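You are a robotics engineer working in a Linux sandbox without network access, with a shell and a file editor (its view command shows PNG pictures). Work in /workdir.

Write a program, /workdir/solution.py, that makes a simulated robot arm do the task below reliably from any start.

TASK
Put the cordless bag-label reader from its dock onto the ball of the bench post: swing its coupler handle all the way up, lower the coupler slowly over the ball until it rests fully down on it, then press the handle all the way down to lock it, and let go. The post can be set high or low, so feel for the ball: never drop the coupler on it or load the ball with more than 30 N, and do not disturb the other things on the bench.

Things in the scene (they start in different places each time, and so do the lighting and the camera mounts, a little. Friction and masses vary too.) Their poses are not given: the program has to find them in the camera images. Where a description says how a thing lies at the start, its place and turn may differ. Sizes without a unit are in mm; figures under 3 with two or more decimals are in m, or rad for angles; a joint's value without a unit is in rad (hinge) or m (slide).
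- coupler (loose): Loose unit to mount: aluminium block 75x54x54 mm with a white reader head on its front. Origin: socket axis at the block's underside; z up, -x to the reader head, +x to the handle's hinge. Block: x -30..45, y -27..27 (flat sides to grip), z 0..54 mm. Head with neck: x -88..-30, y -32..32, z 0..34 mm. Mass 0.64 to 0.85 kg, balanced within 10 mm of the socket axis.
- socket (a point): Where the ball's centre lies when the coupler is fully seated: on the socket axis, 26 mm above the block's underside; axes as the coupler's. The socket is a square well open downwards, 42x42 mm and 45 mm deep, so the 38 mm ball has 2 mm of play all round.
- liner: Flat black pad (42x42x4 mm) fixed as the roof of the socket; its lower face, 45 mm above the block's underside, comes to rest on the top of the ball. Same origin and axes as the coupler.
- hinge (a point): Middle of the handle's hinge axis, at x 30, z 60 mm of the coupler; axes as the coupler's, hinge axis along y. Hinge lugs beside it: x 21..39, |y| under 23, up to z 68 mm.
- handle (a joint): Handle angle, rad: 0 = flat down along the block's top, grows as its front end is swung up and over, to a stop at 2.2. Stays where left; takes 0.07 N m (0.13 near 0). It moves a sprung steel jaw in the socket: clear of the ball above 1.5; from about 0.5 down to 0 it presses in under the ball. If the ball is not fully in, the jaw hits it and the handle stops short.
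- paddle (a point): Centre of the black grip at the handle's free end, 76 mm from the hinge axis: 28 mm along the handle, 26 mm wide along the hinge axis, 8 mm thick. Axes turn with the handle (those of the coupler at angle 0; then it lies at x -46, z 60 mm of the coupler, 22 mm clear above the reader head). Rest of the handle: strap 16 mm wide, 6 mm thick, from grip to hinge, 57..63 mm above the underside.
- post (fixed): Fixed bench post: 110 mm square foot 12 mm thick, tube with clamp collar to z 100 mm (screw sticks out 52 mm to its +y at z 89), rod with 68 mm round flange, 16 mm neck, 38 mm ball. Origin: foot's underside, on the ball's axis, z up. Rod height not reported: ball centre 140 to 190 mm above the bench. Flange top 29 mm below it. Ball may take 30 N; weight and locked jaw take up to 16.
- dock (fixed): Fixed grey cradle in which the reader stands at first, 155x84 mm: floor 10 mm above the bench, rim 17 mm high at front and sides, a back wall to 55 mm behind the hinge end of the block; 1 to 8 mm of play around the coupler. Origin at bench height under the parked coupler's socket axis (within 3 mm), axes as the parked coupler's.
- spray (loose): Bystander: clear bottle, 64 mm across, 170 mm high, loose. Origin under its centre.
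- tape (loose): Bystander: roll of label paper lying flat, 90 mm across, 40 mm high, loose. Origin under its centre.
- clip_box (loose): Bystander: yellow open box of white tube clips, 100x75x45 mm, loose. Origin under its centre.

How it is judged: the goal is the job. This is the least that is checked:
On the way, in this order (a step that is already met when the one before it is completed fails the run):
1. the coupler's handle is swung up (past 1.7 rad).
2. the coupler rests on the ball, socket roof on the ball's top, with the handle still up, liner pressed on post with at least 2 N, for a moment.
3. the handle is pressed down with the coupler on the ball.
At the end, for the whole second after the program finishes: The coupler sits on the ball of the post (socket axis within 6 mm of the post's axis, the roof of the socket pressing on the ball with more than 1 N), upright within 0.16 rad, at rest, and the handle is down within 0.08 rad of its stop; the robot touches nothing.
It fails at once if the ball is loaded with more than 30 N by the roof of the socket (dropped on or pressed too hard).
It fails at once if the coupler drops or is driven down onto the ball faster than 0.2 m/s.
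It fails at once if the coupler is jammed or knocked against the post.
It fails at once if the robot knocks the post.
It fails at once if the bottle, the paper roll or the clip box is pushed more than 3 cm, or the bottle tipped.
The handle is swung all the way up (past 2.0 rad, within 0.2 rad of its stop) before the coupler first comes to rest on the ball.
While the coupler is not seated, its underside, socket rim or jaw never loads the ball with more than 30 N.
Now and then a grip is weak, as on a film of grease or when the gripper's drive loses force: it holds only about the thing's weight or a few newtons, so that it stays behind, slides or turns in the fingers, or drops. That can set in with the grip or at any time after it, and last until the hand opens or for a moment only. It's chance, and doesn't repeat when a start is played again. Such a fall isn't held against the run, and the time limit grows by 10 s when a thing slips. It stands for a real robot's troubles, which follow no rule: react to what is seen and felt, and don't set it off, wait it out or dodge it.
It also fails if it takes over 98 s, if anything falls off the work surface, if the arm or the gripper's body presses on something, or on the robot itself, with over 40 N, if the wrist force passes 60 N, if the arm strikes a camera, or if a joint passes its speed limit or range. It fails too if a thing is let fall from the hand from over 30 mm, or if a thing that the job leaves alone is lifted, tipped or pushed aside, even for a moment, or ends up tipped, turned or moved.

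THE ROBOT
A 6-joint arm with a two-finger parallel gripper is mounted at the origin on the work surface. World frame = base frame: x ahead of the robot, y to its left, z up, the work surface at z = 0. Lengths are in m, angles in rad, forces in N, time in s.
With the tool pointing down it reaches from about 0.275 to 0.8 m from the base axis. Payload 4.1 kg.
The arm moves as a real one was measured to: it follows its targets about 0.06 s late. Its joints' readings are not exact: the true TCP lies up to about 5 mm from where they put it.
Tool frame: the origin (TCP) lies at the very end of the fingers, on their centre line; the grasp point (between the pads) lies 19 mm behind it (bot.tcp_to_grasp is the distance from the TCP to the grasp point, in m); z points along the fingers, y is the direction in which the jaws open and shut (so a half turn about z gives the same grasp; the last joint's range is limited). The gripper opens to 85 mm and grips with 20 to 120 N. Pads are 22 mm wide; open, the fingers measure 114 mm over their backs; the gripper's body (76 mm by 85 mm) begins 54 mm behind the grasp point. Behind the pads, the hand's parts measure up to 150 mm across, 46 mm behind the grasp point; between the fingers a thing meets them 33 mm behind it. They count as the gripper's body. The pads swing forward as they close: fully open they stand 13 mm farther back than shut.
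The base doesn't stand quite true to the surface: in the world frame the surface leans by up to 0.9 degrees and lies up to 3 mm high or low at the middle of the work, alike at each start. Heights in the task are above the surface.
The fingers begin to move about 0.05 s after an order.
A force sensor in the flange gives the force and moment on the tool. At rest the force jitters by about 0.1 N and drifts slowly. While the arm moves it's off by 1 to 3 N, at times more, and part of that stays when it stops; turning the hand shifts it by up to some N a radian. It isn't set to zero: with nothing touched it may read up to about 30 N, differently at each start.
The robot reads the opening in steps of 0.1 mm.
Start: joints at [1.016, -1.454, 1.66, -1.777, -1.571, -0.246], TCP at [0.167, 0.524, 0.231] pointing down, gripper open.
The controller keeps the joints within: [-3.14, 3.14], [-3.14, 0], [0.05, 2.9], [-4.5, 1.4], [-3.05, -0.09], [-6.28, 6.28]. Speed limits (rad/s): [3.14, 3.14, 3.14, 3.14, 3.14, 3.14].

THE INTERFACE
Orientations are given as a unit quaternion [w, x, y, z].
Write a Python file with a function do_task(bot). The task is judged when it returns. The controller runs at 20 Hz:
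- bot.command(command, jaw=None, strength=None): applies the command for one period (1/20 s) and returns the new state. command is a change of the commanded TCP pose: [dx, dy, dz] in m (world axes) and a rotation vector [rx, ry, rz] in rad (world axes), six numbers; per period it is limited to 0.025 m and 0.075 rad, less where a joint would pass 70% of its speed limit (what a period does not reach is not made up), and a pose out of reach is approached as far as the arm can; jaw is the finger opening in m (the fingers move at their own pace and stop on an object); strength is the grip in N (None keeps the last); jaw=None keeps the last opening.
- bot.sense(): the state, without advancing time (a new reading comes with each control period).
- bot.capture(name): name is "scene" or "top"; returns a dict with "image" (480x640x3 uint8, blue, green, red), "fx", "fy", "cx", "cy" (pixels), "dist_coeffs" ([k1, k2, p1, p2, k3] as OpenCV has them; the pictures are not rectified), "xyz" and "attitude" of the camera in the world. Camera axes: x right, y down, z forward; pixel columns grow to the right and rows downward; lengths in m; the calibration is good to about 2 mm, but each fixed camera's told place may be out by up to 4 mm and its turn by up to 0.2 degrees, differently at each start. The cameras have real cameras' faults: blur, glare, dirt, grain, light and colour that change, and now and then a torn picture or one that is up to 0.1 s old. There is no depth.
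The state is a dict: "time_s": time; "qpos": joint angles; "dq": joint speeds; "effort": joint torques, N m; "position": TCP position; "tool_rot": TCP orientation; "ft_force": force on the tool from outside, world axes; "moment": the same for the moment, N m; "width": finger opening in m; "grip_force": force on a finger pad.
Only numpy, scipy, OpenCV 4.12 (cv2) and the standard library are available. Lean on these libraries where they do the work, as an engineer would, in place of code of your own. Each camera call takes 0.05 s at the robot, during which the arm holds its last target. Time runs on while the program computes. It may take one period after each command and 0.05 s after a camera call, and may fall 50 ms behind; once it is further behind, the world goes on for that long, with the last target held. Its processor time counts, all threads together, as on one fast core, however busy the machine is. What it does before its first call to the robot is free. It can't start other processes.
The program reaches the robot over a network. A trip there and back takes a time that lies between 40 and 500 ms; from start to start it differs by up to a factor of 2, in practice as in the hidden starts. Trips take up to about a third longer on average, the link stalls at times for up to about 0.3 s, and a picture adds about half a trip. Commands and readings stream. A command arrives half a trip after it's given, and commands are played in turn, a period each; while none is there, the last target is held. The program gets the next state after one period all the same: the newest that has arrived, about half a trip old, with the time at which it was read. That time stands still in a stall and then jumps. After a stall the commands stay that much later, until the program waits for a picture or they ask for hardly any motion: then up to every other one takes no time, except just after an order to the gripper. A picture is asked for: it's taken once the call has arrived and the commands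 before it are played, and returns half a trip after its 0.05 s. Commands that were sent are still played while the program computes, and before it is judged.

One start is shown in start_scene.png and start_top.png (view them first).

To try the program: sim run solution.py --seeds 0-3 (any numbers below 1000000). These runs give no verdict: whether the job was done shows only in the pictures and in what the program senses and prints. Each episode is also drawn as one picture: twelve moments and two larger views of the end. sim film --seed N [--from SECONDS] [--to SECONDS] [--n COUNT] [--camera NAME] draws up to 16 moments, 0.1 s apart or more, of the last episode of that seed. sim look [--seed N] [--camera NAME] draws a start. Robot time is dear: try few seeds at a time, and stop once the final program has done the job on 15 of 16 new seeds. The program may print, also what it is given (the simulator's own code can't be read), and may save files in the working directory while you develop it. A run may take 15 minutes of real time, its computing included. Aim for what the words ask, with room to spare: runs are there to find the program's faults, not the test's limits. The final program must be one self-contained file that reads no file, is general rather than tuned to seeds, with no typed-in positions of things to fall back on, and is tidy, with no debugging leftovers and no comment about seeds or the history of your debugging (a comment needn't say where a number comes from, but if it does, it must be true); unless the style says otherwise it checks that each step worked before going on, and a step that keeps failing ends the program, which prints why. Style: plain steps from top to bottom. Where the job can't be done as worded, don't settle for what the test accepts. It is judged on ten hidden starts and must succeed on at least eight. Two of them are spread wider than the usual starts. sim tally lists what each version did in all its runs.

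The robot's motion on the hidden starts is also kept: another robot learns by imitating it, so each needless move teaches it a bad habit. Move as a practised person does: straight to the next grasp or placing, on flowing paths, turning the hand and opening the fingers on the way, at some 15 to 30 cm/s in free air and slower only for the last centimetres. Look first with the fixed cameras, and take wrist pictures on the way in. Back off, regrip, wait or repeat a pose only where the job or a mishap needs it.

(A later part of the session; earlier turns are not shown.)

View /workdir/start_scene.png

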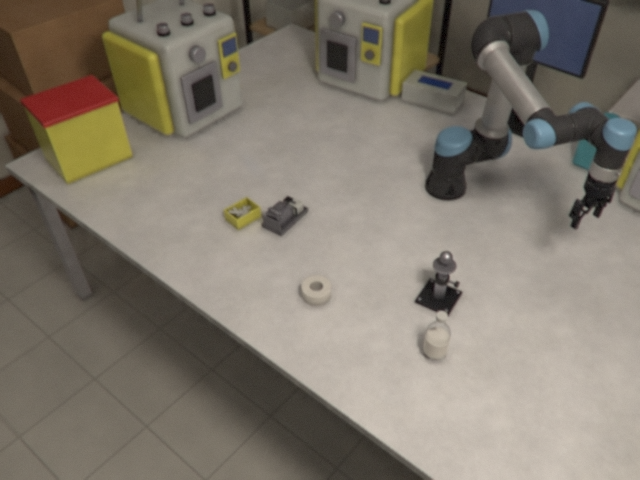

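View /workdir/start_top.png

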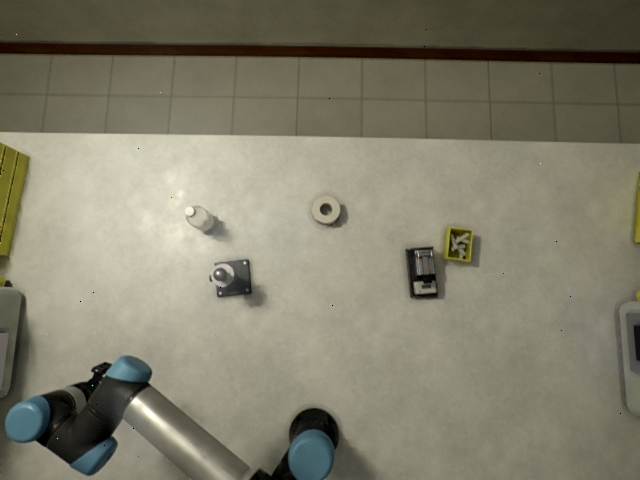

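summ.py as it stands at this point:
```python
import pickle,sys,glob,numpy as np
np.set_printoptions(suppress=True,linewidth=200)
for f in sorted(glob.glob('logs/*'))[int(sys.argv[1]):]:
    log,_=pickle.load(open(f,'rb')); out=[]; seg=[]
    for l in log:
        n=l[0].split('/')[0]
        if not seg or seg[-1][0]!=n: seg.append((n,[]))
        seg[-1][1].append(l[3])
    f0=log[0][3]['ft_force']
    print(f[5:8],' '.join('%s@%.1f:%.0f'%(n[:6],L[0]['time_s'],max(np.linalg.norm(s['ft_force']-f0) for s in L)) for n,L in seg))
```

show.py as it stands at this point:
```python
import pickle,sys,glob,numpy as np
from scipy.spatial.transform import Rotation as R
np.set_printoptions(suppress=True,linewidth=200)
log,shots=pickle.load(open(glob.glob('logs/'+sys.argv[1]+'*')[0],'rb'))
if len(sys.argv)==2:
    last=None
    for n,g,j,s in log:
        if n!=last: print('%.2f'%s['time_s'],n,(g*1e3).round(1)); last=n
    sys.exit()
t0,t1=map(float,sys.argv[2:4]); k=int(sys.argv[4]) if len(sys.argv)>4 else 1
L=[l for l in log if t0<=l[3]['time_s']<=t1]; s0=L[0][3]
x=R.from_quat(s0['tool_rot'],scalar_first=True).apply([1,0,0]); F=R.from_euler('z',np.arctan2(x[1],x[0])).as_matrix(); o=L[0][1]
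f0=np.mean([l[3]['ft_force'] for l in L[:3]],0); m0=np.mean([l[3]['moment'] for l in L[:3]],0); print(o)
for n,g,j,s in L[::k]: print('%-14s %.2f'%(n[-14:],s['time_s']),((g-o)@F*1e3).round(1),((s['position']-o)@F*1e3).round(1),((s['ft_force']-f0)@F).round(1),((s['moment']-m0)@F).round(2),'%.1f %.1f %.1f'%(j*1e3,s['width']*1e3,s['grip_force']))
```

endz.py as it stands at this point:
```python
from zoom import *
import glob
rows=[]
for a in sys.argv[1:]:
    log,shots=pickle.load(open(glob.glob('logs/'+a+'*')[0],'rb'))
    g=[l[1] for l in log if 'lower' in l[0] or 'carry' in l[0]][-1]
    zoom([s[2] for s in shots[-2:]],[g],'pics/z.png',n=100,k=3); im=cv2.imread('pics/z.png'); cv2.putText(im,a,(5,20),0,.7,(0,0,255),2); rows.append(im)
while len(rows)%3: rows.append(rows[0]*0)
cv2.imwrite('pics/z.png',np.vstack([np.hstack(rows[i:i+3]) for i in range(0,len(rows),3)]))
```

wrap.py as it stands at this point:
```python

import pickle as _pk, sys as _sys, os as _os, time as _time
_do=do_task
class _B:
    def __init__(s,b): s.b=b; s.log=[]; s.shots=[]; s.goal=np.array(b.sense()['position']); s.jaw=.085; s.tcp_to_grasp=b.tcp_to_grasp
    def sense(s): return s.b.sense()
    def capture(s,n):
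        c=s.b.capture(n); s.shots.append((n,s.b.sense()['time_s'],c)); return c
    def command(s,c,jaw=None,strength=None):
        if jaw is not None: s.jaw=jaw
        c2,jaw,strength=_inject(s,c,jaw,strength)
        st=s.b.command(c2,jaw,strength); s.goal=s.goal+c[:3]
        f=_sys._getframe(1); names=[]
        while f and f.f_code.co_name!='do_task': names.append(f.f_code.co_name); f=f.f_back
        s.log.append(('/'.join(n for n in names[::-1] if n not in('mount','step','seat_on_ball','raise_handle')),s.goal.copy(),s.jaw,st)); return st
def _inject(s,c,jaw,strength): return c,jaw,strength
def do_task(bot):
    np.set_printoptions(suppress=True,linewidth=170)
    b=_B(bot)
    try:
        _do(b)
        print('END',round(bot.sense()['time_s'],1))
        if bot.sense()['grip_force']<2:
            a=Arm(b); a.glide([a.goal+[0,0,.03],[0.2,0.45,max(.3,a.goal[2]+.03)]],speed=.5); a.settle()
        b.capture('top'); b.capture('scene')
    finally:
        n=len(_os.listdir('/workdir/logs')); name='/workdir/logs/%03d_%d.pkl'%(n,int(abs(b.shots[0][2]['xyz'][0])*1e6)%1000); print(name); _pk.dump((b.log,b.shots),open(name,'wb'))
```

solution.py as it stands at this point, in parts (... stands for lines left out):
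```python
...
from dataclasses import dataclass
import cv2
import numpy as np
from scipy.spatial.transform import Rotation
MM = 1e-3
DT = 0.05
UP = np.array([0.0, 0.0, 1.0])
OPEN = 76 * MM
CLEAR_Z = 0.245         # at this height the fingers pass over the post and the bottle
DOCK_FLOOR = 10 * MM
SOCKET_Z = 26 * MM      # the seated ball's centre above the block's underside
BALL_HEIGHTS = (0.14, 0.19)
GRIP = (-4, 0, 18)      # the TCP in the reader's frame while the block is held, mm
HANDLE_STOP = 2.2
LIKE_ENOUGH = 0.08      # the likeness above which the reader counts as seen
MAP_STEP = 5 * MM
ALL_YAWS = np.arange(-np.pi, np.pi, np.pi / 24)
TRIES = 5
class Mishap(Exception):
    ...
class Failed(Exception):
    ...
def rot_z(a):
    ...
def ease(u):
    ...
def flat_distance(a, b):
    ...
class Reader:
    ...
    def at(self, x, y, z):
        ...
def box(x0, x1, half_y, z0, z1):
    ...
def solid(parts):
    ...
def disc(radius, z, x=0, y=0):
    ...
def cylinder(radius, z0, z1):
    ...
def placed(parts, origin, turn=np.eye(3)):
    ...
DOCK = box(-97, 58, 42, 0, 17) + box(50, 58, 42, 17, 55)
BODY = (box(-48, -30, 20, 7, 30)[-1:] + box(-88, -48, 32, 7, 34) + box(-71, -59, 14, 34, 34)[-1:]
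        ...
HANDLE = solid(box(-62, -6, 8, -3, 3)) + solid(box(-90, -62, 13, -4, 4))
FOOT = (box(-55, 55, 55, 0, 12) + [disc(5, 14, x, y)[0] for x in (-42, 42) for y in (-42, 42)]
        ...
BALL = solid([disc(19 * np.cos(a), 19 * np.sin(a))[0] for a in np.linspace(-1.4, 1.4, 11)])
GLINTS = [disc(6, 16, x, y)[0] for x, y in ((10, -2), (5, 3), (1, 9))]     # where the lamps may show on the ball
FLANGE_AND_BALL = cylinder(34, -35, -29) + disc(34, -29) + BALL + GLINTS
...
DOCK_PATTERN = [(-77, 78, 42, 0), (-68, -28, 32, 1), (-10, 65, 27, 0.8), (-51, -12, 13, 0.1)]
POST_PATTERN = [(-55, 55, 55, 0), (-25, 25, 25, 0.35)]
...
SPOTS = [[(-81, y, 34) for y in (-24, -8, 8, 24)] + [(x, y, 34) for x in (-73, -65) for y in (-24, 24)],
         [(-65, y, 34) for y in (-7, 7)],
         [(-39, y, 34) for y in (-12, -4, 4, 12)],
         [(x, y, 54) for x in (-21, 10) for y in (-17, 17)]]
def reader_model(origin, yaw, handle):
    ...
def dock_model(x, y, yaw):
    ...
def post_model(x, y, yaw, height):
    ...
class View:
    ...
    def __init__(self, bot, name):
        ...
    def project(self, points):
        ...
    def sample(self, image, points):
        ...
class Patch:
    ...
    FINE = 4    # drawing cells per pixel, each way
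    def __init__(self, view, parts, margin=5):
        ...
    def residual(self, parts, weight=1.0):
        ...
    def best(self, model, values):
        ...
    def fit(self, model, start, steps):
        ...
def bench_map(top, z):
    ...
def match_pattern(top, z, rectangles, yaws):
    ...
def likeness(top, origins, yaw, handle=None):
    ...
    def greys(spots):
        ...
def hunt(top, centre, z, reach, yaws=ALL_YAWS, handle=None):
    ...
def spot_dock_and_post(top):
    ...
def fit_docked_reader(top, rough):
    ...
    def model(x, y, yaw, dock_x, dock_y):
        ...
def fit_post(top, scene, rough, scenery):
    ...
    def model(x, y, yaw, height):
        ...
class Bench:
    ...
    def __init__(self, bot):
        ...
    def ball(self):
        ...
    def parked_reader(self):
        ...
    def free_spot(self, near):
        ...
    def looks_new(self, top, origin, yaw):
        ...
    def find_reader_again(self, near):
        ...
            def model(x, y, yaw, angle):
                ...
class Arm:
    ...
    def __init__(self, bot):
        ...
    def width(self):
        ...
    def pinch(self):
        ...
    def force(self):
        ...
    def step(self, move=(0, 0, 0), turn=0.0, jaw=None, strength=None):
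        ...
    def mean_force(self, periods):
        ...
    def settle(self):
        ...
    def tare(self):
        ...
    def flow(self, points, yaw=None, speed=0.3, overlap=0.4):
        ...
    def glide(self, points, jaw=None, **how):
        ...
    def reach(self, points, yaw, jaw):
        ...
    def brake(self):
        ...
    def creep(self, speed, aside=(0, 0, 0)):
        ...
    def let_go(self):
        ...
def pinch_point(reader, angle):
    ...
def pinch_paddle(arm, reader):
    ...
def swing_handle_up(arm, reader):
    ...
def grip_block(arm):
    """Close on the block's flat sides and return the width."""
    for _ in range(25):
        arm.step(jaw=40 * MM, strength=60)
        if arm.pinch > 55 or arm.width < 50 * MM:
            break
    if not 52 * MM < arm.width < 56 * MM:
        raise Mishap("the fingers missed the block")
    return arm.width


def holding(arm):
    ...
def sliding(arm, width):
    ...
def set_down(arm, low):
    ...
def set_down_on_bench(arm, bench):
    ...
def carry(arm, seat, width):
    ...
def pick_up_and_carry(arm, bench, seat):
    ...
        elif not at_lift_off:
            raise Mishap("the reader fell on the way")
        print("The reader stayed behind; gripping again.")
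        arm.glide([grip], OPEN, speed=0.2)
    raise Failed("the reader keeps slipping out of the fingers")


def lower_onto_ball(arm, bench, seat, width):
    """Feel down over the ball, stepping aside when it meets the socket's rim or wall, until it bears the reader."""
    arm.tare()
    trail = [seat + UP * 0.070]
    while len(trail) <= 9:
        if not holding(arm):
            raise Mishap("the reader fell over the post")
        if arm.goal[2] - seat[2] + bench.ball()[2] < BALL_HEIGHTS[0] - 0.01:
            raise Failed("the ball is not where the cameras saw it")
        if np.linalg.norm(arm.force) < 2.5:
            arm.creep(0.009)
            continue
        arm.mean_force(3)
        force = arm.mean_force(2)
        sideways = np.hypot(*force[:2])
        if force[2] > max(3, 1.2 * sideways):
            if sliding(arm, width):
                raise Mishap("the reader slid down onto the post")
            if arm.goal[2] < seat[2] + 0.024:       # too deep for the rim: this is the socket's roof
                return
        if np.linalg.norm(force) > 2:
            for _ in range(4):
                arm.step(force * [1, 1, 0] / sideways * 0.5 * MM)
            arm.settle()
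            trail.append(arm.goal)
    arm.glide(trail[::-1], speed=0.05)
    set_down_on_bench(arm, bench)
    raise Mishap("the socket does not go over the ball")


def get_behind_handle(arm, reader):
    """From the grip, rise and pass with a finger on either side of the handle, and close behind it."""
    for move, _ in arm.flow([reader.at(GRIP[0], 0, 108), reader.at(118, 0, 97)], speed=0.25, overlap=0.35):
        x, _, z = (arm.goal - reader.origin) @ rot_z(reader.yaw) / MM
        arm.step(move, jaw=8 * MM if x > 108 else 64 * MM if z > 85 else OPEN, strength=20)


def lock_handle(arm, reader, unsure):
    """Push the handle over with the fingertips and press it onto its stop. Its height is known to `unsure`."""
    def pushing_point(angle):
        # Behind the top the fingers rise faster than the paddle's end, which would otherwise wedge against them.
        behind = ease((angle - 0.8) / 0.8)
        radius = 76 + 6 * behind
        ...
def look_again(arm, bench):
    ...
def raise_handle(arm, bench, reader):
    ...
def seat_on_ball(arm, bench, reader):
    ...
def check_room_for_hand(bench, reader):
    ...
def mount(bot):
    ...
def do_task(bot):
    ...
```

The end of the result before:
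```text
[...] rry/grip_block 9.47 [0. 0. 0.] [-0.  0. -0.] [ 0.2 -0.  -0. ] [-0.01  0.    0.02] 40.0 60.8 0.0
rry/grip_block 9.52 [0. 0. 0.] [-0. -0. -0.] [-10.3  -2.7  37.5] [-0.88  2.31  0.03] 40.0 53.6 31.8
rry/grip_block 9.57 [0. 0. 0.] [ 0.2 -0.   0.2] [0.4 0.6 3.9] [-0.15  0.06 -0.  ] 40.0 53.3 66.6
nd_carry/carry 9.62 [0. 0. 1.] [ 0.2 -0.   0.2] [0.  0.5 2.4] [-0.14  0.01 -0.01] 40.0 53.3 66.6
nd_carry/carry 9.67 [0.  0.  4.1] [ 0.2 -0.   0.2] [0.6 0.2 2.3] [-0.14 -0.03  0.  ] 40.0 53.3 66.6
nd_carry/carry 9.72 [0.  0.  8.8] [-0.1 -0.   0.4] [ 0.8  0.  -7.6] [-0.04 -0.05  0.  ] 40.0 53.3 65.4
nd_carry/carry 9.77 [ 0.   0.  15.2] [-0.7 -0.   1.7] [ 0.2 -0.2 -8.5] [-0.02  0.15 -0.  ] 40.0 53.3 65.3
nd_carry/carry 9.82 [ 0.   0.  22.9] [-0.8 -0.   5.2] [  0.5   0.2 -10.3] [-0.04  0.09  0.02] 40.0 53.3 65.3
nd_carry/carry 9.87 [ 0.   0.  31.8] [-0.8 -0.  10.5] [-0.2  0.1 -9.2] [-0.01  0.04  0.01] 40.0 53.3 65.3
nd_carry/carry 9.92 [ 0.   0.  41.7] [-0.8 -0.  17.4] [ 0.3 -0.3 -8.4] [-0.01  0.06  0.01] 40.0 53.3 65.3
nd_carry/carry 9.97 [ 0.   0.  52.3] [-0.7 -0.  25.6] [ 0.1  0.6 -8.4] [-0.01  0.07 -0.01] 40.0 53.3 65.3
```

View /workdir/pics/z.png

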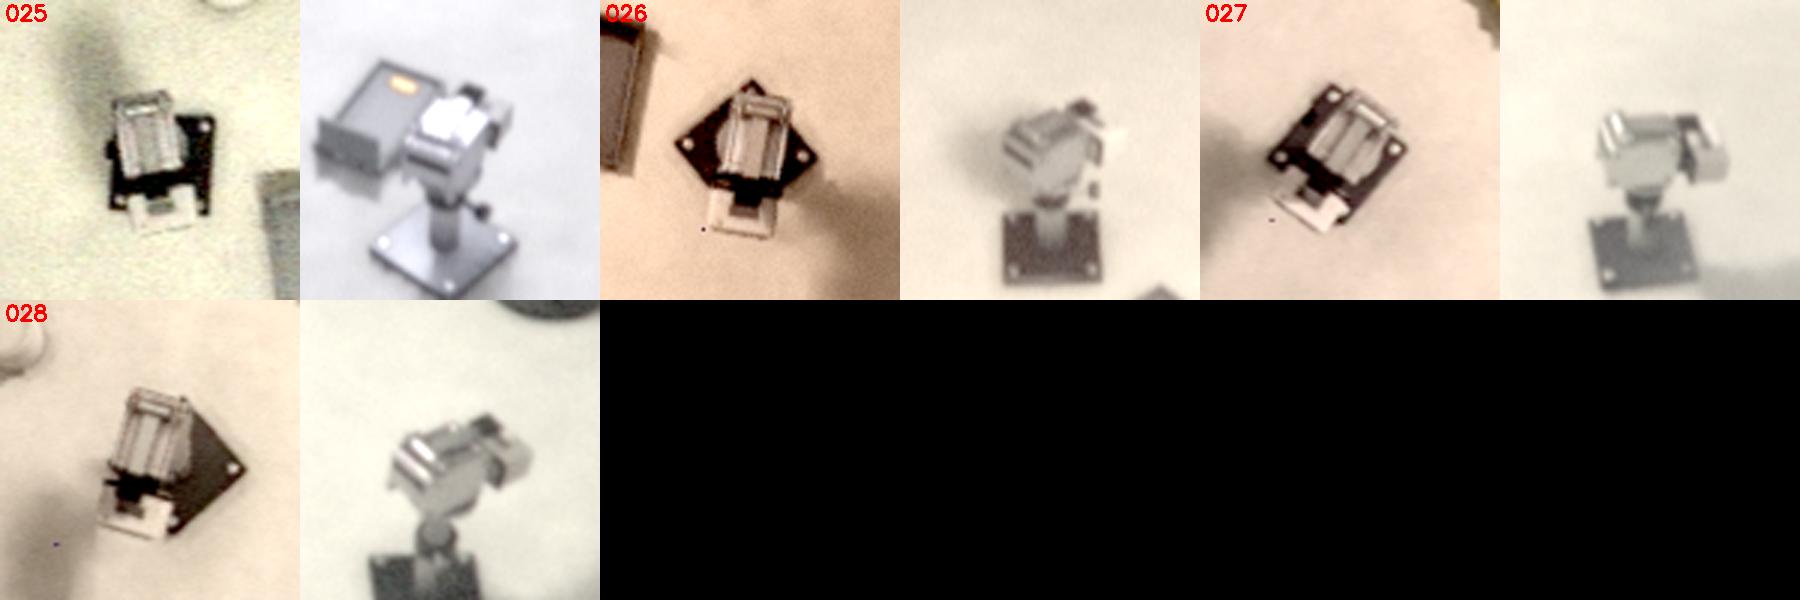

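```bash
cd /workdir; python3 - <<'E'
s=open('solution.py').read()
def rep(a,b):
    global s
    assert s.count(a)>=1,a
    s=s.replace(a,b)
a=s.index('def lower_onto_ball'); b=s.index('def get_behind_handle')
s=s[:a]+'''def lower_onto_ball(arm, bench, seat, width):
    """Feel down over the ball, stepping aside when it meets the socket's rim or wall, until it bears the reader.

    The roof is told from a rubbing wall by a nearly vertical force at the expected depth, or else by being flat:
    it is met at the same height again after a step aside.
    """
    arm.tare()
    trail, last_height = [seat + UP * 0.070], np.inf
    while len(trail) <= 10:
        height = arm.goal[2] - seat[2]
        if not holding(arm):
            raise Mishap("the reader fell over the post")
        if bench.ball()[2] + height < BALL_HEIGHTS[0] - 0.01:
            raise Failed("the ball is not where the cameras saw it")
        if np.linalg.norm(arm.force) < 2.5:
            arm.creep(0.009)
            continue
        arm.mean_force(3)
        force = arm.mean_force(2)
        sideways = np.hypot(*force[:2])
        if force[2] > max(4.5, sideways):
            if sliding(arm, width):
                raise Mishap("the reader slid down onto the post")
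            if height < 0.014 and sideways < 0.45 * force[2] or height < 0.03 and abs(height - last_height) < 0.7 * MM:
                return
        if np.linalg.norm(force) > 2:
            last_height = height
            arm.step(UP * MM if force[2] > sideways else np.zeros(3))   # ease off first, so as not to drag
            for _ in range(3):
                arm.step(force * [1, 1, 0] / sideways * 0.65 * MM)
            arm.settle()
            trail.append(arm.goal)
    arm.glide(trail[::-1], speed=0.05)
    set_down_on_bench(arm, bench)
    raise Mishap("the socket does not go over the ball")


'''+s[b:]
rep("""    for _ in range(25):
        arm.step(jaw=40 * MM, strength=60)
""","""    for jaw in [56, 56, 55, 54, 53, 51] + [40] * 20:
        arm.step(jaw=jaw * MM, strength=60)
""")
open('solution.py','w').write(s)
w=open('wrap.py').read()
w=w.replace("class _B:","""_low=lower_onto_ball
def lower_onto_ball(arm,bench,seat,width):
    mf=arm.mean_force; F=rot_z(arm.yaw)
    def spy(n):
        r=mf(n)
        if n==2 and _sys._getframe(1).f_code.co_name!='tare': print(' touch',((arm.goal-seat)@F*1e3).round(1),(r@F).round(1))
        return r
    arm.mean_force=spy
    try: _low(arm,bench,seat,width)
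    finally: del arm.mean_force
_lock=lock_handle
def lock_handle(arm,reader,unsure):
    _lock(arm,reader,unsure); print(' pressed',((arm.state['position']-reader.origin)[2]*1e3).round(1),arm.force.round(1))
class _B:""")
w=w.replace("'/'.join(n for n in names[::-1] if n not in('mount','step','seat_on_ball','raise_handle'))","'/'.join(n for n in names[::-1] if n not in('mount','step','seat_on_ball','raise_handle','pick_up_and_carry'))")
open('wrap.py','w').write(w)
E
cat solution.py wrap.py > x.py;  sim run x.py --seeds 15,110,112,121,122,126,124,111 | grep -v drawn; python3 summ.py 29
```

```text
seed 15: ran (34.37 s, 0.32 s of it while the program computed)
  peaks (forces smoothed over 0.04 s; joint_speed as a share of its limit): {'wrist_N': 14.96, 'joint_speed': 0.28}
  printed:
     touch [ 0.  -0.  23.7] [ 3.3 -0.2  4. ]
     touch [ 1.9 -0.1 21. ] [ 3.7 -0.3  3. ]
     touch [ 3.9 -0.2 16.9] [3.7 0.3 1.4]
     touch [ 5.8 -0.1 -0.9] [-3.2 -2.2 15.1]
     pressed 61.6 [ 0.  -1.2  6.9]
    The reader is on the ball and locked.
    END 29.8
    /workdir/logs/031_62.pkl
seed 110: ran (31.37 s, 0.3 s of it while the program computed)
  peaks (forces smoothed over 0.04 s; joint_speed as a share of its limit): {'wrist_N': 16.61, 'joint_speed': 0.46}
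  printed:
     touch [0.  0.  2.6] [-1.4  2.  10.1]
     pressed 60.0 [-0.3  1.4  8. ]
    The reader is on the ball and locked.
    END 26.4
    /workdir/logs/029_428.pkl
seed 112: ran (37.13 s, 0.31 s of it while the program computed)
  peaks (forces smoothed over 0.04 s; joint_speed as a share of its limit): {'wrist_N': 13.13, 'joint_speed': 0.25}
  printed:
     touch [ 0.  -0.  38.1] [-0.6  3.6  2.1]
     touch [-0.3  1.9 38.1] [-0.6 -0.2 -0.5]
     touch [-0.3  1.9 29.2] [3.4 0.2 3.8]
     touch [ 1.6  2.  26.7] [ 3.3 -0.2  2.7]
     touch [ 3.5  1.9 26.7] [-0.6  0.5 -0.7]
     touch [ 3.5  1.9 22.5] [ 3.8 -0.   1.1]
     touch [5.5 1.9 5.1] [-3.  -1.2 10.9]
     pressed 60.6 [0.7 0.3 6.4]
    The reader is on the ball and locked.
    END 32.9
    /workdir/logs/032_454.pkl
seed 121: ran (34.64 s, 0.28 s of it while the program computed)
  peaks (forces smoothed over 0.04 s; joint_speed as a share of its limit): {'wrist_N': 16.97, 'joint_speed': 0.25}
  printed:
     touch [ 0.   0.  37.6] [0.5 4.1 1.6]
     touch [ 0.2  1.9 37.6] [ 0.5  0.9 -0.1]
     touch [0.2 1.9 6. ] [-2.8 -1.  14.6]
     pressed 60.8 [1.1 0.1 6. ]
    The reader is on the ball and locked.
    END 30.2
    /workdir/logs/030_868.pkl
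seed 122: ran (53.53 s, 1.02 s of it while the program computed)
  peaks (forces smoothed over 0.04 s; joint_speed as a share of its limit): {'wrist_N': 14.7, 'joint_speed': 0.36}
  printed:
    Looking again: the reader shifted in the fingers on the way.
     touch [ 0.   0.  37.9] [0.  3.2 2.2]
     touch [ 0.   1.9 33.4] [0.  3.3 1.4]
     touch [0.  3.9 1.6] [-2.2 -2.  14.9]
     pressed 60.5 [-0.9 -0.7  8.9]
    The reader is on the ball and locked.
    END 49.1
    /workdir/logs/036_762.pkl
seed 126: ran (34.08 s, 0.31 s of it while the program computed)
  peaks (forces smoothed over 0.04 s; joint_speed as a share of its limit): {'wrist_N': 11.65, 'joint_speed': 0.26}
  printed:
     touch [ 0.   0.  22.3] [ 4.2 -0.2  3.9]
     touch [ 1.9 -0.1 22.3] [-0.4 -0.1  0.1]
     touch [ 1.9 -0.1 18.7] [4.8 0.5 2. ]
     touch [ 3.9  0.1 18.7] [ 0.1  0.  -0.6]
     touch [ 3.9  0.1 -0.6] [-4.1 -2.2 17.3]
     pressed 61.4 [-0.1 -1.1  8.9]
    The reader is on the ball and locked.
    END 29.6
    /workdir/logs/034_544.pkl
seed 124: ran (30.42 s, 0.33 s of it while the program computed)
  peaks (forces smoothed over 0.04 s; joint_speed as a share of its limit): {'wrist_N': 9.3, 'joint_speed': 0.36}
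  printed:
     touch [ 0.   0.  -0.5] [-4.5  4.2 12.9]
     touch [-1.4  1.3 -0.7] [-1.5  2.4 12.9]
     pressed 60.2 [-0.9  1.8  9.7]
    The reader is on the ball and locked.
    END 25.5
    /workdir/logs/033_420.pkl
seed 111: ran (36.14 s, 0.28 s of it while the program computed)
  peaks (forces smoothed over 0.04 s; joint_speed as a share of its limit): {'wrist_N': 16.81, 'joint_speed': 0.3}
  printed:
     touch [-0.  -0.  -2.4] [-3.5 -1.5 12.9]
     pressed 61.4 [-0.1 -0.9  6.7]
    The reader is on the ball and locked.
    END 31.7
    /workdir/logs/035_963.pkl
8 run
029 reach@1.4:8 pinch_@4.7:8 swing_@5.7:18 glide@8.2:8 grip_b@9.5:7 carry@9.9:11 lower_@11.9:11 let_go@19.8:9 get_be@20.0:7 lock_h@21.4:10 glide@25.8:13 settle@28.8:7
030 reach@1.7:4 pinch_@6.3:3 swing_@7.3:17 glide@9.9:4 grip_b@11.2:7 carry@11.6:11 lower_@14.6:9 let_go@23.3:7 get_be@23.5:3 lock_h@25.0:7 glide@29.6:8 settle@31.9:3
031 reach@1.4:7 pinch_@5.6:9 swing_@6.6:17 glide@9.4:6 grip_b@10.7:17 carry@11.2:10 lower_@13.7:12 let_go@23.5:11 get_be@23.7:7 lock_h@25.2:9 glide@29.2:11 settle@31.7:6
032 reach@1.4:4 pinch_@5.8:4 swing_@6.7:14 glide@9.3:4 grip_b@10.6:5 carry@11.0:11 lower_@14.1:9 let_go@25.8:5 get_be@26.0:4 lock_h@27.4:6 glide@32.2:8 settle@34.4:3
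033 reach@1.2:6 pinch_@3.6:3 swing_@4.5:9 glide@7.1:3 grip_b@8.4:4 carry@8.8:10 lower_@11.4:10 let_go@19.1:6 get_be@19.3:4 lock_h@20.8:10 glide@24.9:10 settle@27.8:2
034 reach@1.4:3 pinch_@6.3:7 swing_@7.5:12 glide@10.3:5 grip_b@11.6:7 carry@12.1:10 lower_@15.7:13 let_go@23.5:10 get_be@23.7:3 lock_h@25.1:9 glide@29.0:10 settle@31.4:2
035 reach@1.2:6 pinch_@6.3:5 swing_@7.2:18 glide@9.7:5 grip_b@11.0:10 carry@11.4:10 lower_@14.4:10 let_go@25.2:9 get_be@25.4:6 lock_h@26.9:9 glide@31.1:9 settle@33.6:4
036 reach@1.2:6 pinch_@5.7:5 swing_@6.6:15 glide@9.2:5 grip_b@10.5:8 carry@10.9:11 set_do@13.2:11 look_a@24.7:12 reach@29.4:5 grip_b@32.3:12 carry@32.7:12 lower_@34.7:10 let_go@42.6:9 get_be@42.8:5 lock_h@44.2:10 glide@48.4:10 settle@51.0:4
```

```bash
cd /workdir; python3 show.py 030 28.3 29.9 2; python3 show.py 032 31.2 32.5 2; python3 show.py 036 10.9 14.5 2;  python3 show.py 036 | sed -n 7,22p; python3 show.py 036 23.6 25 2; python3 endz.py 029 030 031 032 033 034 035 036
```

View /workdir/pics/z.png

```text
[0.41274328 0.24064203 0.19686677]
k_handle/creep 28.35 [0. 0. 0.] [0.2 0.  0.6] [ 0.2 -0.1 -0.1] [-0.01 -0.01 -0.01] 8.0 8.0 0.7
k_handle/creep 28.37 [ 0.   0.  -0.2] [0.2 0.  0.6] [-0.1  0.   0. ] [0.   0.01 0.  ] 8.0 8.0 0.7
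k_handle/creep 28.55 [ 0.   0.  -0.3] [0.2 0.  0.2] [-0.1 -0.1  0.3] [-0.02  0.    0.02] 8.0 8.0 0.7
k_handle/creep 28.64 [ 0.   0.  -0.7] [ 0.2  0.  -0. ] [-0.3 -0.1  0.2] [ 0.    0.02 -0.01] 8.0 8.0 0.7
k_handle/creep 28.75 [ 0.   0.  -0.9] [ 0.2  0.  -0.3] [-0.2  0.  -0.2] [-0.01  0.02  0.02] 8.0 8.0 0.7
k_handle/creep 28.85 [ 0.   0.  -1.2] [ 0.2  0.  -0.6] [-0.3  0.2  0.1] [-0.    0.02  0.  ] 8.0 8.0 0.7
k_handle/creep 28.95 [ 0.   0.  -1.5] [ 0.2  0.  -0.8] [-0.4  0.2 -0.2] [-0.01  0.03 -0.  ] 8.0 8.0 0.7
k_handle/creep 29.04 [ 0.   0.  -1.8] [ 0.2  0.  -1.1] [-0.4  0.1 -0.2] [-0.01  0.02 -0.  ] 8.0 8.0 0.7
k_handle/creep 29.15 [ 0.   0.  -2.1] [ 0.2  0.  -1.4] [-0.6  0.   0. ] [-0.    0.03  0.  ] 8.0 8.0 0.7
k_handle/creep 29.25 [ 0.   0.  -2.3] [ 0.2  0.  -1.7] [-0.2 -0.4 -0.1] [-0.01  0.   -0.  ] 8.0 8.0 0.8
k_handle/creep 29.34 [ 0.   0.  -2.6] [ 0.2  0.  -1.9] [-0.4 -0.6  1.5] [-0.02  0.06 -0.01] 8.0 8.0 1.4
k_handle/creep 29.45 [ 0.   0.  -2.8] [ 0.3  0.1 -2.1] [-1.1 -1.1  3.6] [-0.1   0.19 -0.01] 8.0 8.0 2.5
glide          29.55 [ 0.  0. -2.] [ 0.3  0.1 -2.2] [-1.3 -0.9  5.3] [-0.11  0.28 -0.01] 8.0 8.0 3.2
glide          29.64 [0.  0.  4.5] [ 0.4  0.1 -2.2] [-1.4 -0.5  5.8] [-0.14  0.32  0.01] 8.0 8.0 3.7
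glide          29.74 [ 0.   0.  15.2] [-0.1 -0.  -0.4] [-1.8  0.4 -2.7] [-0.02  0.43  0.  ] 8.0 8.0 0.0
glide          29.84 [ 0.   0.  27.9] [-0.1 -0.1  7.1] [-1.8 -0.2 -1.6] [-0.02  0.39  0.  ] 8.0 8.0 0.0
[0.3663701  0.2736492  0.21521736]
k_handle/creep 31.23 [0. 0. 0.] [0.1 0.1 0.6] [ 0.1 -0.   0.1] [0.01 0.01 0.  ] 8.0 8.0 0.7
k_handle/creep 31.33 [ 0.   0.  -0.3] [0.1 0.1 0.3] [ 0.1  0.1 -0. ] [0. 0. 0.] 8.0 8.0 0.7
k_handle/creep 31.43 [ 0.   0.  -0.5] [0.1 0.1 0.1] [-0.1  0.3  0.1] [-0.01  0.02 -0.02] 8.0 8.0 0.7
k_handle/creep 31.53 [ 0.   0.  -0.8] [ 0.1  0.1 -0.2] [-0.   0.3 -0.1] [ 0.02 -0.03 -0.01] 8.0 8.0 0.7
k_handle/creep 31.63 [ 0.   0.  -1.1] [ 0.2  0.1 -0.4] [ 0.3  0.1 -0.1] [ 0.02 -0.1  -0.03] 8.0 8.0 0.7
k_handle/creep 31.73 [ 0.   0.  -1.3] [ 0.2  0.1 -0.7] [ 0.5  0.6 -0.1] [ 0.02 -0.08 -0.01] 8.0 8.0 0.7
k_handle/creep 31.83 [ 0.   0.  -1.5] [ 0.2  0.1 -0.9] [0.2 0.3 0.1] [ 0.03 -0.09 -0.  ] 8.0 8.0 0.7
k_handle/creep 31.93 [ 0.   0.  -1.8] [ 0.2  0.1 -1.2] [0.2 0.4 0.2] [ 0.02 -0.07 -0.02] 8.0 8.0 1.1
k_handle/creep 32.03 [ 0.  0. -2.] [ 0.2  0.1 -1.3] [-0.6  0.3  2.2] [-0.04  0.06 -0.01] 8.0 8.0 2.0
k_handle/creep 32.13 [ 0.   0.  -2.1] [ 0.2  0.2 -1.5] [-0.6  0.3  3.7] [-0.04  0.15 -0.01] 8.0 8.0 2.9
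glide          32.23 [ 0.   0.  -1.3] [ 0.3  0.2 -1.5] [-0.9  0.1  4.9] [-0.06  0.17 -0.03] 8.0 8.0 3.4
glide          32.33 [0.  0.  5.1] [ 0.3  0.2 -1.6] [-1.1  0.2  5.7] [-0.07  0.22 -0.01] 8.0 8.0 3.9
glide          32.43 [ 0.   0.  15.8] [-0.1 -0.   0.2] [-0.9  0.6 -2.4] [-0.13  0.24 -0.03] 8.0 8.0 0.0
[ 0.54160162 -0.21638523  0.03205442]
carry          10.93 [0. 0. 0.] [ 0.2 -0.1 -3.7] [0.6 0.  6.5] [-0.2  -0.26 -0.02] 40.0 53.3 63.2
carry          11.03 [ 0.   0.  11.1] [-0.8 -0.  -2. ] [-0.1  0.2 -3.7] [ 0.09  0.17 -0.  ] 40.0 53.3 64.4
carry          11.13 [ 0.   0.  27.8] [-0.9 -0.   8.4] [-0.  -0.6 -2.8] [0.09 0.12 0.02] 40.0 53.3 64.4
carry          11.23 [ 0.   0.  48.4] [-0.8 -0.  24.4] [-0.3  0.5 -2.7] [0.1  0.09 0.02] 40.0 53.3 64.4
carry          11.33 [-0.5  0.7 71.5] [-0.7 -0.  44.6] [-0.9 -0.2 -2. ] [0.09 0.13 0.  ] 40.0 53.3 64.4
carry          11.43 [-4.1  5.4 95.4] [-0.9  0.4 65.5] [-0.4 -0.2 -2.5] [-0.04 -0.02  0.01] 40.0 53.3 64.4
carry          11.53 [-10.8  14.2 118.7] [-4.   4.5 91.4] [ 1.  -0.3 -2.2] [-0.11 -0.04 -0.  ] 40.0 53.3 64.4
carry          11.63 [-20.2  26.5 139.7] [-10.2  12.8 114.8] [ 0.9 -1.9 -3.2] [-0.09 -0.01  0.01] 40.0 53.3 64.4
carry          11.73 [-32.   41.9 156.9] [-19.2  24.6 136.3] [ 0.1 -1.4 -0.4] [-0.06  0.01  0.01] 40.0 53.3 64.4
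carry          11.82 [-45.7  59.8 168.8] [-29.5  38.3 152.8] [ 1.  -0.8 -1.7] [-0.03  0.06  0.02] 40.0 53.3 64.4
carry          11.93 [-61.1  79.9 173.9] [-44.   57.3 166.9] [-0.8 -0.7  0.6] [-0.03  0.07  0.02] 40.0 53.3 64.4
carry          12.03 [-77.7 101.7 173.9] [-59.2  77.2 172.9] [ 1.2 -2.4  0.4] [-0.03  0.04  0.01] 40.0 53.3 64.5
carry          12.12 [-95.2 124.6 173.9] [-74.3  96.8 173.4] [ 0.7 -0.2 -1.4] [ 0.02  0.08 -0.02] 40.0 53.3 64.6
carry          12.22 [-113.2  148.2  173.9] [-91.7 119.5 173.2] [ 1.1 -1.6 -0.8] [0.03 0.12 0.  ] 40.0 53.3 64.6
carry          12.33 [-131.4  172.   173.9] [-111.2  144.9  173.2] [ 1.2 -0.  -1.3] [0.05 0.12 0.01] 40.0 53.3 64.6
carry          12.43 [-149.4  195.6  173.9] [-129.4  168.7  173.2] [-1.1  0.8 -2.1] [0.1  0.14 0.02] 40.0 53.3 64.5
carry          12.53 [-166.9  218.4  173.9] [-147.4  192.3  173.2] [-0.5 -1.4 -0.9] [0.11 0.18 0.01] 40.0 53.3 64.6
carry          12.62 [-183.4  240.   173.9] [-163.5  213.3  173.2] [-0.4  0.5 -1.3] [ 0.13  0.15 -0.  ] 40.0 53.3 64.5
carry          12.72 [-198.6  259.9  173.9] [-180.1  235.3  173.4] [ 0.3 -0.2  1.8] [ 0.16  0.06 -0.01] 40.0 53.1 63.6
carry/brake    12.83 [-210.2  275.   173.9] [-197.   257.1  173.1] [-1.8  2.6 -1. ] [0.2  0.14 0.04] 40.0 52.7 82.0
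carry/brake    12.93 [-213.1  278.9  173.9] [-209.3  273.2  173.3] [-3.6  2.3 -1.7] [0.67 0.59 0.01] 40.0 52.7 82.1
y/brake/settle 13.03 [-213.1  278.9  173.9] [-213.5  278.5  173.2] [-1.   1.6 -1.5] [0.32 0.28 0.02] 40.0 52.7 82.1
y/brake/settle 13.12 [-213.1  278.9  173.9] [-213.6  278.8  173.2] [-0.6 -0.  -2. ] [0.08 0.1  0.01] 40.0 52.7 82.1
on_bench/glide 13.23 [-213.1  278.9  176.5] [-213.5  278.7  173.2] [-0.7 -0.2 -2. ] [0.09 0.09 0.03] 40.0 52.7 82.1
on_bench/glide 13.32 [-213.5  278.9  182.2] [-213.6  278.6  174.8] [-0.1  0.1 -2.7] [0.1  0.12 0.02] 40.0 52.7 82.1
on_bench/glide 13.43 [-220.   278.7  188.3] [-213.9  278.6  180.5] [ 1.4 -0.1 -1.7] [ 0.11 -0.21  0.01] 40.0 52.7 82.1
on_bench/glide 13.53 [-233.3  278.4  191.8] [-219.1  278.5  186.7] [ 1.7 -1.3 -1.3] [ 0.09 -0.25  0.01] 40.0 52.7 82.0
on_bench/glide 13.62 [-252.4  277.9  191.9] [-230.2  278.2  190.5] [ 1.2 -0.4 -0.9] [ 0.08 -0.14  0.01] 40.0 52.7 82.0
on_bench/glide 13.72 [-275.9  277.2  191.9] [-248.1  277.8  191.3] [-0.1 -0.3 -1.9] [ 0.1  -0.07  0.02] 40.0 52.7 82.1
on_bench/glide 13.83 [-302.8  276.5  191.9] [-272.9  277.1  191.2] [ 0.6  0.9 -1. ] [ 0.09 -0.07  0.02] 40.0 52.7 82.1
on_bench/glide 13.93 [-331.8  275.8  191.9] [-299.4  276.4  191.2] [-0.4  0.8 -0.3] [ 0.08 -0.02  0.  ] 40.0 52.7 82.1
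on_bench/glide 14.03 [-361.7  275.   191.9] [-328.1  275.7  191.3] [-1.1 -0.6 -1. ] [0.07 0.04 0.01] 40.0 52.7 82.1
on_bench/glide 14.12 [-391.3  274.2  191.9] [-355.4  275.   191.3] [-1.6 -0.9 -1.2] [0.06 0.12 0.  ] 40.0 52.7 82.1
on_bench/glide 14.22 [-419.4  273.5  191.9] [-385.2  274.2  191.3] [-0.3 -0.2 -1.5] [ 0.07  0.16 -0.  ] 40.0 52.7 82.1
on_bench/glide 14.33 [-444.9  272.8  191.9] [-416.   273.4  191.4] [-0.7 -0.7 -0.6] [0.06 0.24 0.02] 40.0 52.7 82.1
on_bench/glide 14.43 [-466.5  272.3  191.8] [-441.9  272.7  191.4] [-0.4  0.3 -1.4] [ 0.07  0.28 -0.  ] 40.0 52.7 82.1
10.48 grip_block [ 541.6 -216.4   28. ]
10.88 carry [ 541.6 -216.4   29. ]
12.83 carry/brake [533.4 129.6 206. ]
12.98 carry/brake/settle [533.2 134.5 206. ]
13.18 set_down_on_bench/glide [533.2 134.5 206.7]
15.53 set_down_on_bench/set_down/tare/settle [300. 295.  75.]
15.68 set_down_on_bench/set_down/tare/mean_force [300. 295.  75.]
15.78 set_down_on_bench/set_down/creep [300.  295.   74.7]
24.73 look_again/let_go [300.  295.   26.5]
24.93 look_again/glide [300.  295.   26.9]
29.36 reach/glide [150.8 399.4 283.8]
32.32 grip_block [295.2 295.8  18. ]
32.71 carry [295.2 295.8  19.1]
34.72 lower_onto_ball/lower_onto_ball/tare/settle [532.1 183.5 188. ]
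34.81 lower_onto_ball/lower_onto_ball/tare/spy/mean_force [532.1 183.5 188. ]
34.92 lower_onto_ball/lower_onto_ball/creep [532.1 183.5 187.6]
[0.29999827 0.29499721 0.03209203]
set_down/creep 23.62 [0. 0. 0.] [-0.3 -0.5  0.5] [-0.2  0.  -0.1] [-0.01  0.   -0.02] 40.0 52.7 82.1
set_down/creep 23.73 [ 0.   0.  -0.5] [-0.3 -0.5 -0.1] [ 0.1 -0.1 -0. ] [ 0.01 -0.01  0.  ] 40.0 52.7 82.1
set_down/creep 23.83 [ 0.   0.  -1.1] [-0.3 -0.5 -0.6] [ 0.1 -0.1  0.4] [-0.   -0.    0.01] 40.0 52.7 82.1
set_down/creep 23.93 [ 0.   0.  -1.6] [-0.3 -0.5 -1.2] [-0.1 -0.2  0.3] [-0.    0.02  0.  ] 40.0 52.7 82.1
set_down/creep 24.03 [ 0.   0.  -2.2] [-0.3 -0.5 -1.7] [ 0.3 -0.1 -0.4] [ 0.   -0.    0.01] 40.0 52.7 82.1
set_down/creep 24.12 [ 0.   0.  -2.7] [-0.3 -0.5 -2.2] [-0.1 -0.   0. ] [0.01 0.01 0.01] 40.0 52.7 82.1
set_down/creep 24.23 [ 0.   0.  -3.3] [-0.3 -0.5 -2.8] [-0.2  0.1 -0.3] [0.01 0.02 0.02] 40.0 52.7 82.1
set_down/creep 24.33 [ 0.   0.  -3.8] [-0.3 -0.5 -3.4] [-0.3  0.5 -0.6] [0.02 0.01 0.04] 40.0 52.7 82.1
set_down/creep 24.43 [ 0.   0.  -4.4] [-0.3 -0.5 -3.9] [-0.2  0.3 -0.1] [0.01 0.   0.01] 40.0 52.7 82.1
set_down/creep 24.52 [ 0.   0.  -4.9] [-0.3 -0.5 -4.4] [-0.7 -0.   2.5] [-0.13  0.01 -0.02] 40.0 52.7 82.3
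set_down/creep 24.63 [ 0.   0.  -5.4] [-0.1 -0.2 -4.7] [-1.4 -0.7  8.4] [-0.46 -0.01 -0.05] 40.0 52.7 83.2
k_again/let_go 24.73 [ 0.   0.  -5.6] [ 0. -0. -5.] [-2.2 -1.  14.4] [-0.78 -0.02 -0.1 ] 76.0 52.7 83.9
k_again/let_go 24.83 [ 0.   0.  -5.6] [ 0.1  0.2 -5.2] [-3.  -1.4 18.6] [-0.98 -0.03 -0.14] 76.0 52.7 84.4
ok_again/glide 24.93 [ 0.   0.  -5.2] [ 0.   0.  -5.5] [-0.1 -0.1  8.1] [ 0.01 -0.06 -0.01] 76.0 62.2 0.0
```

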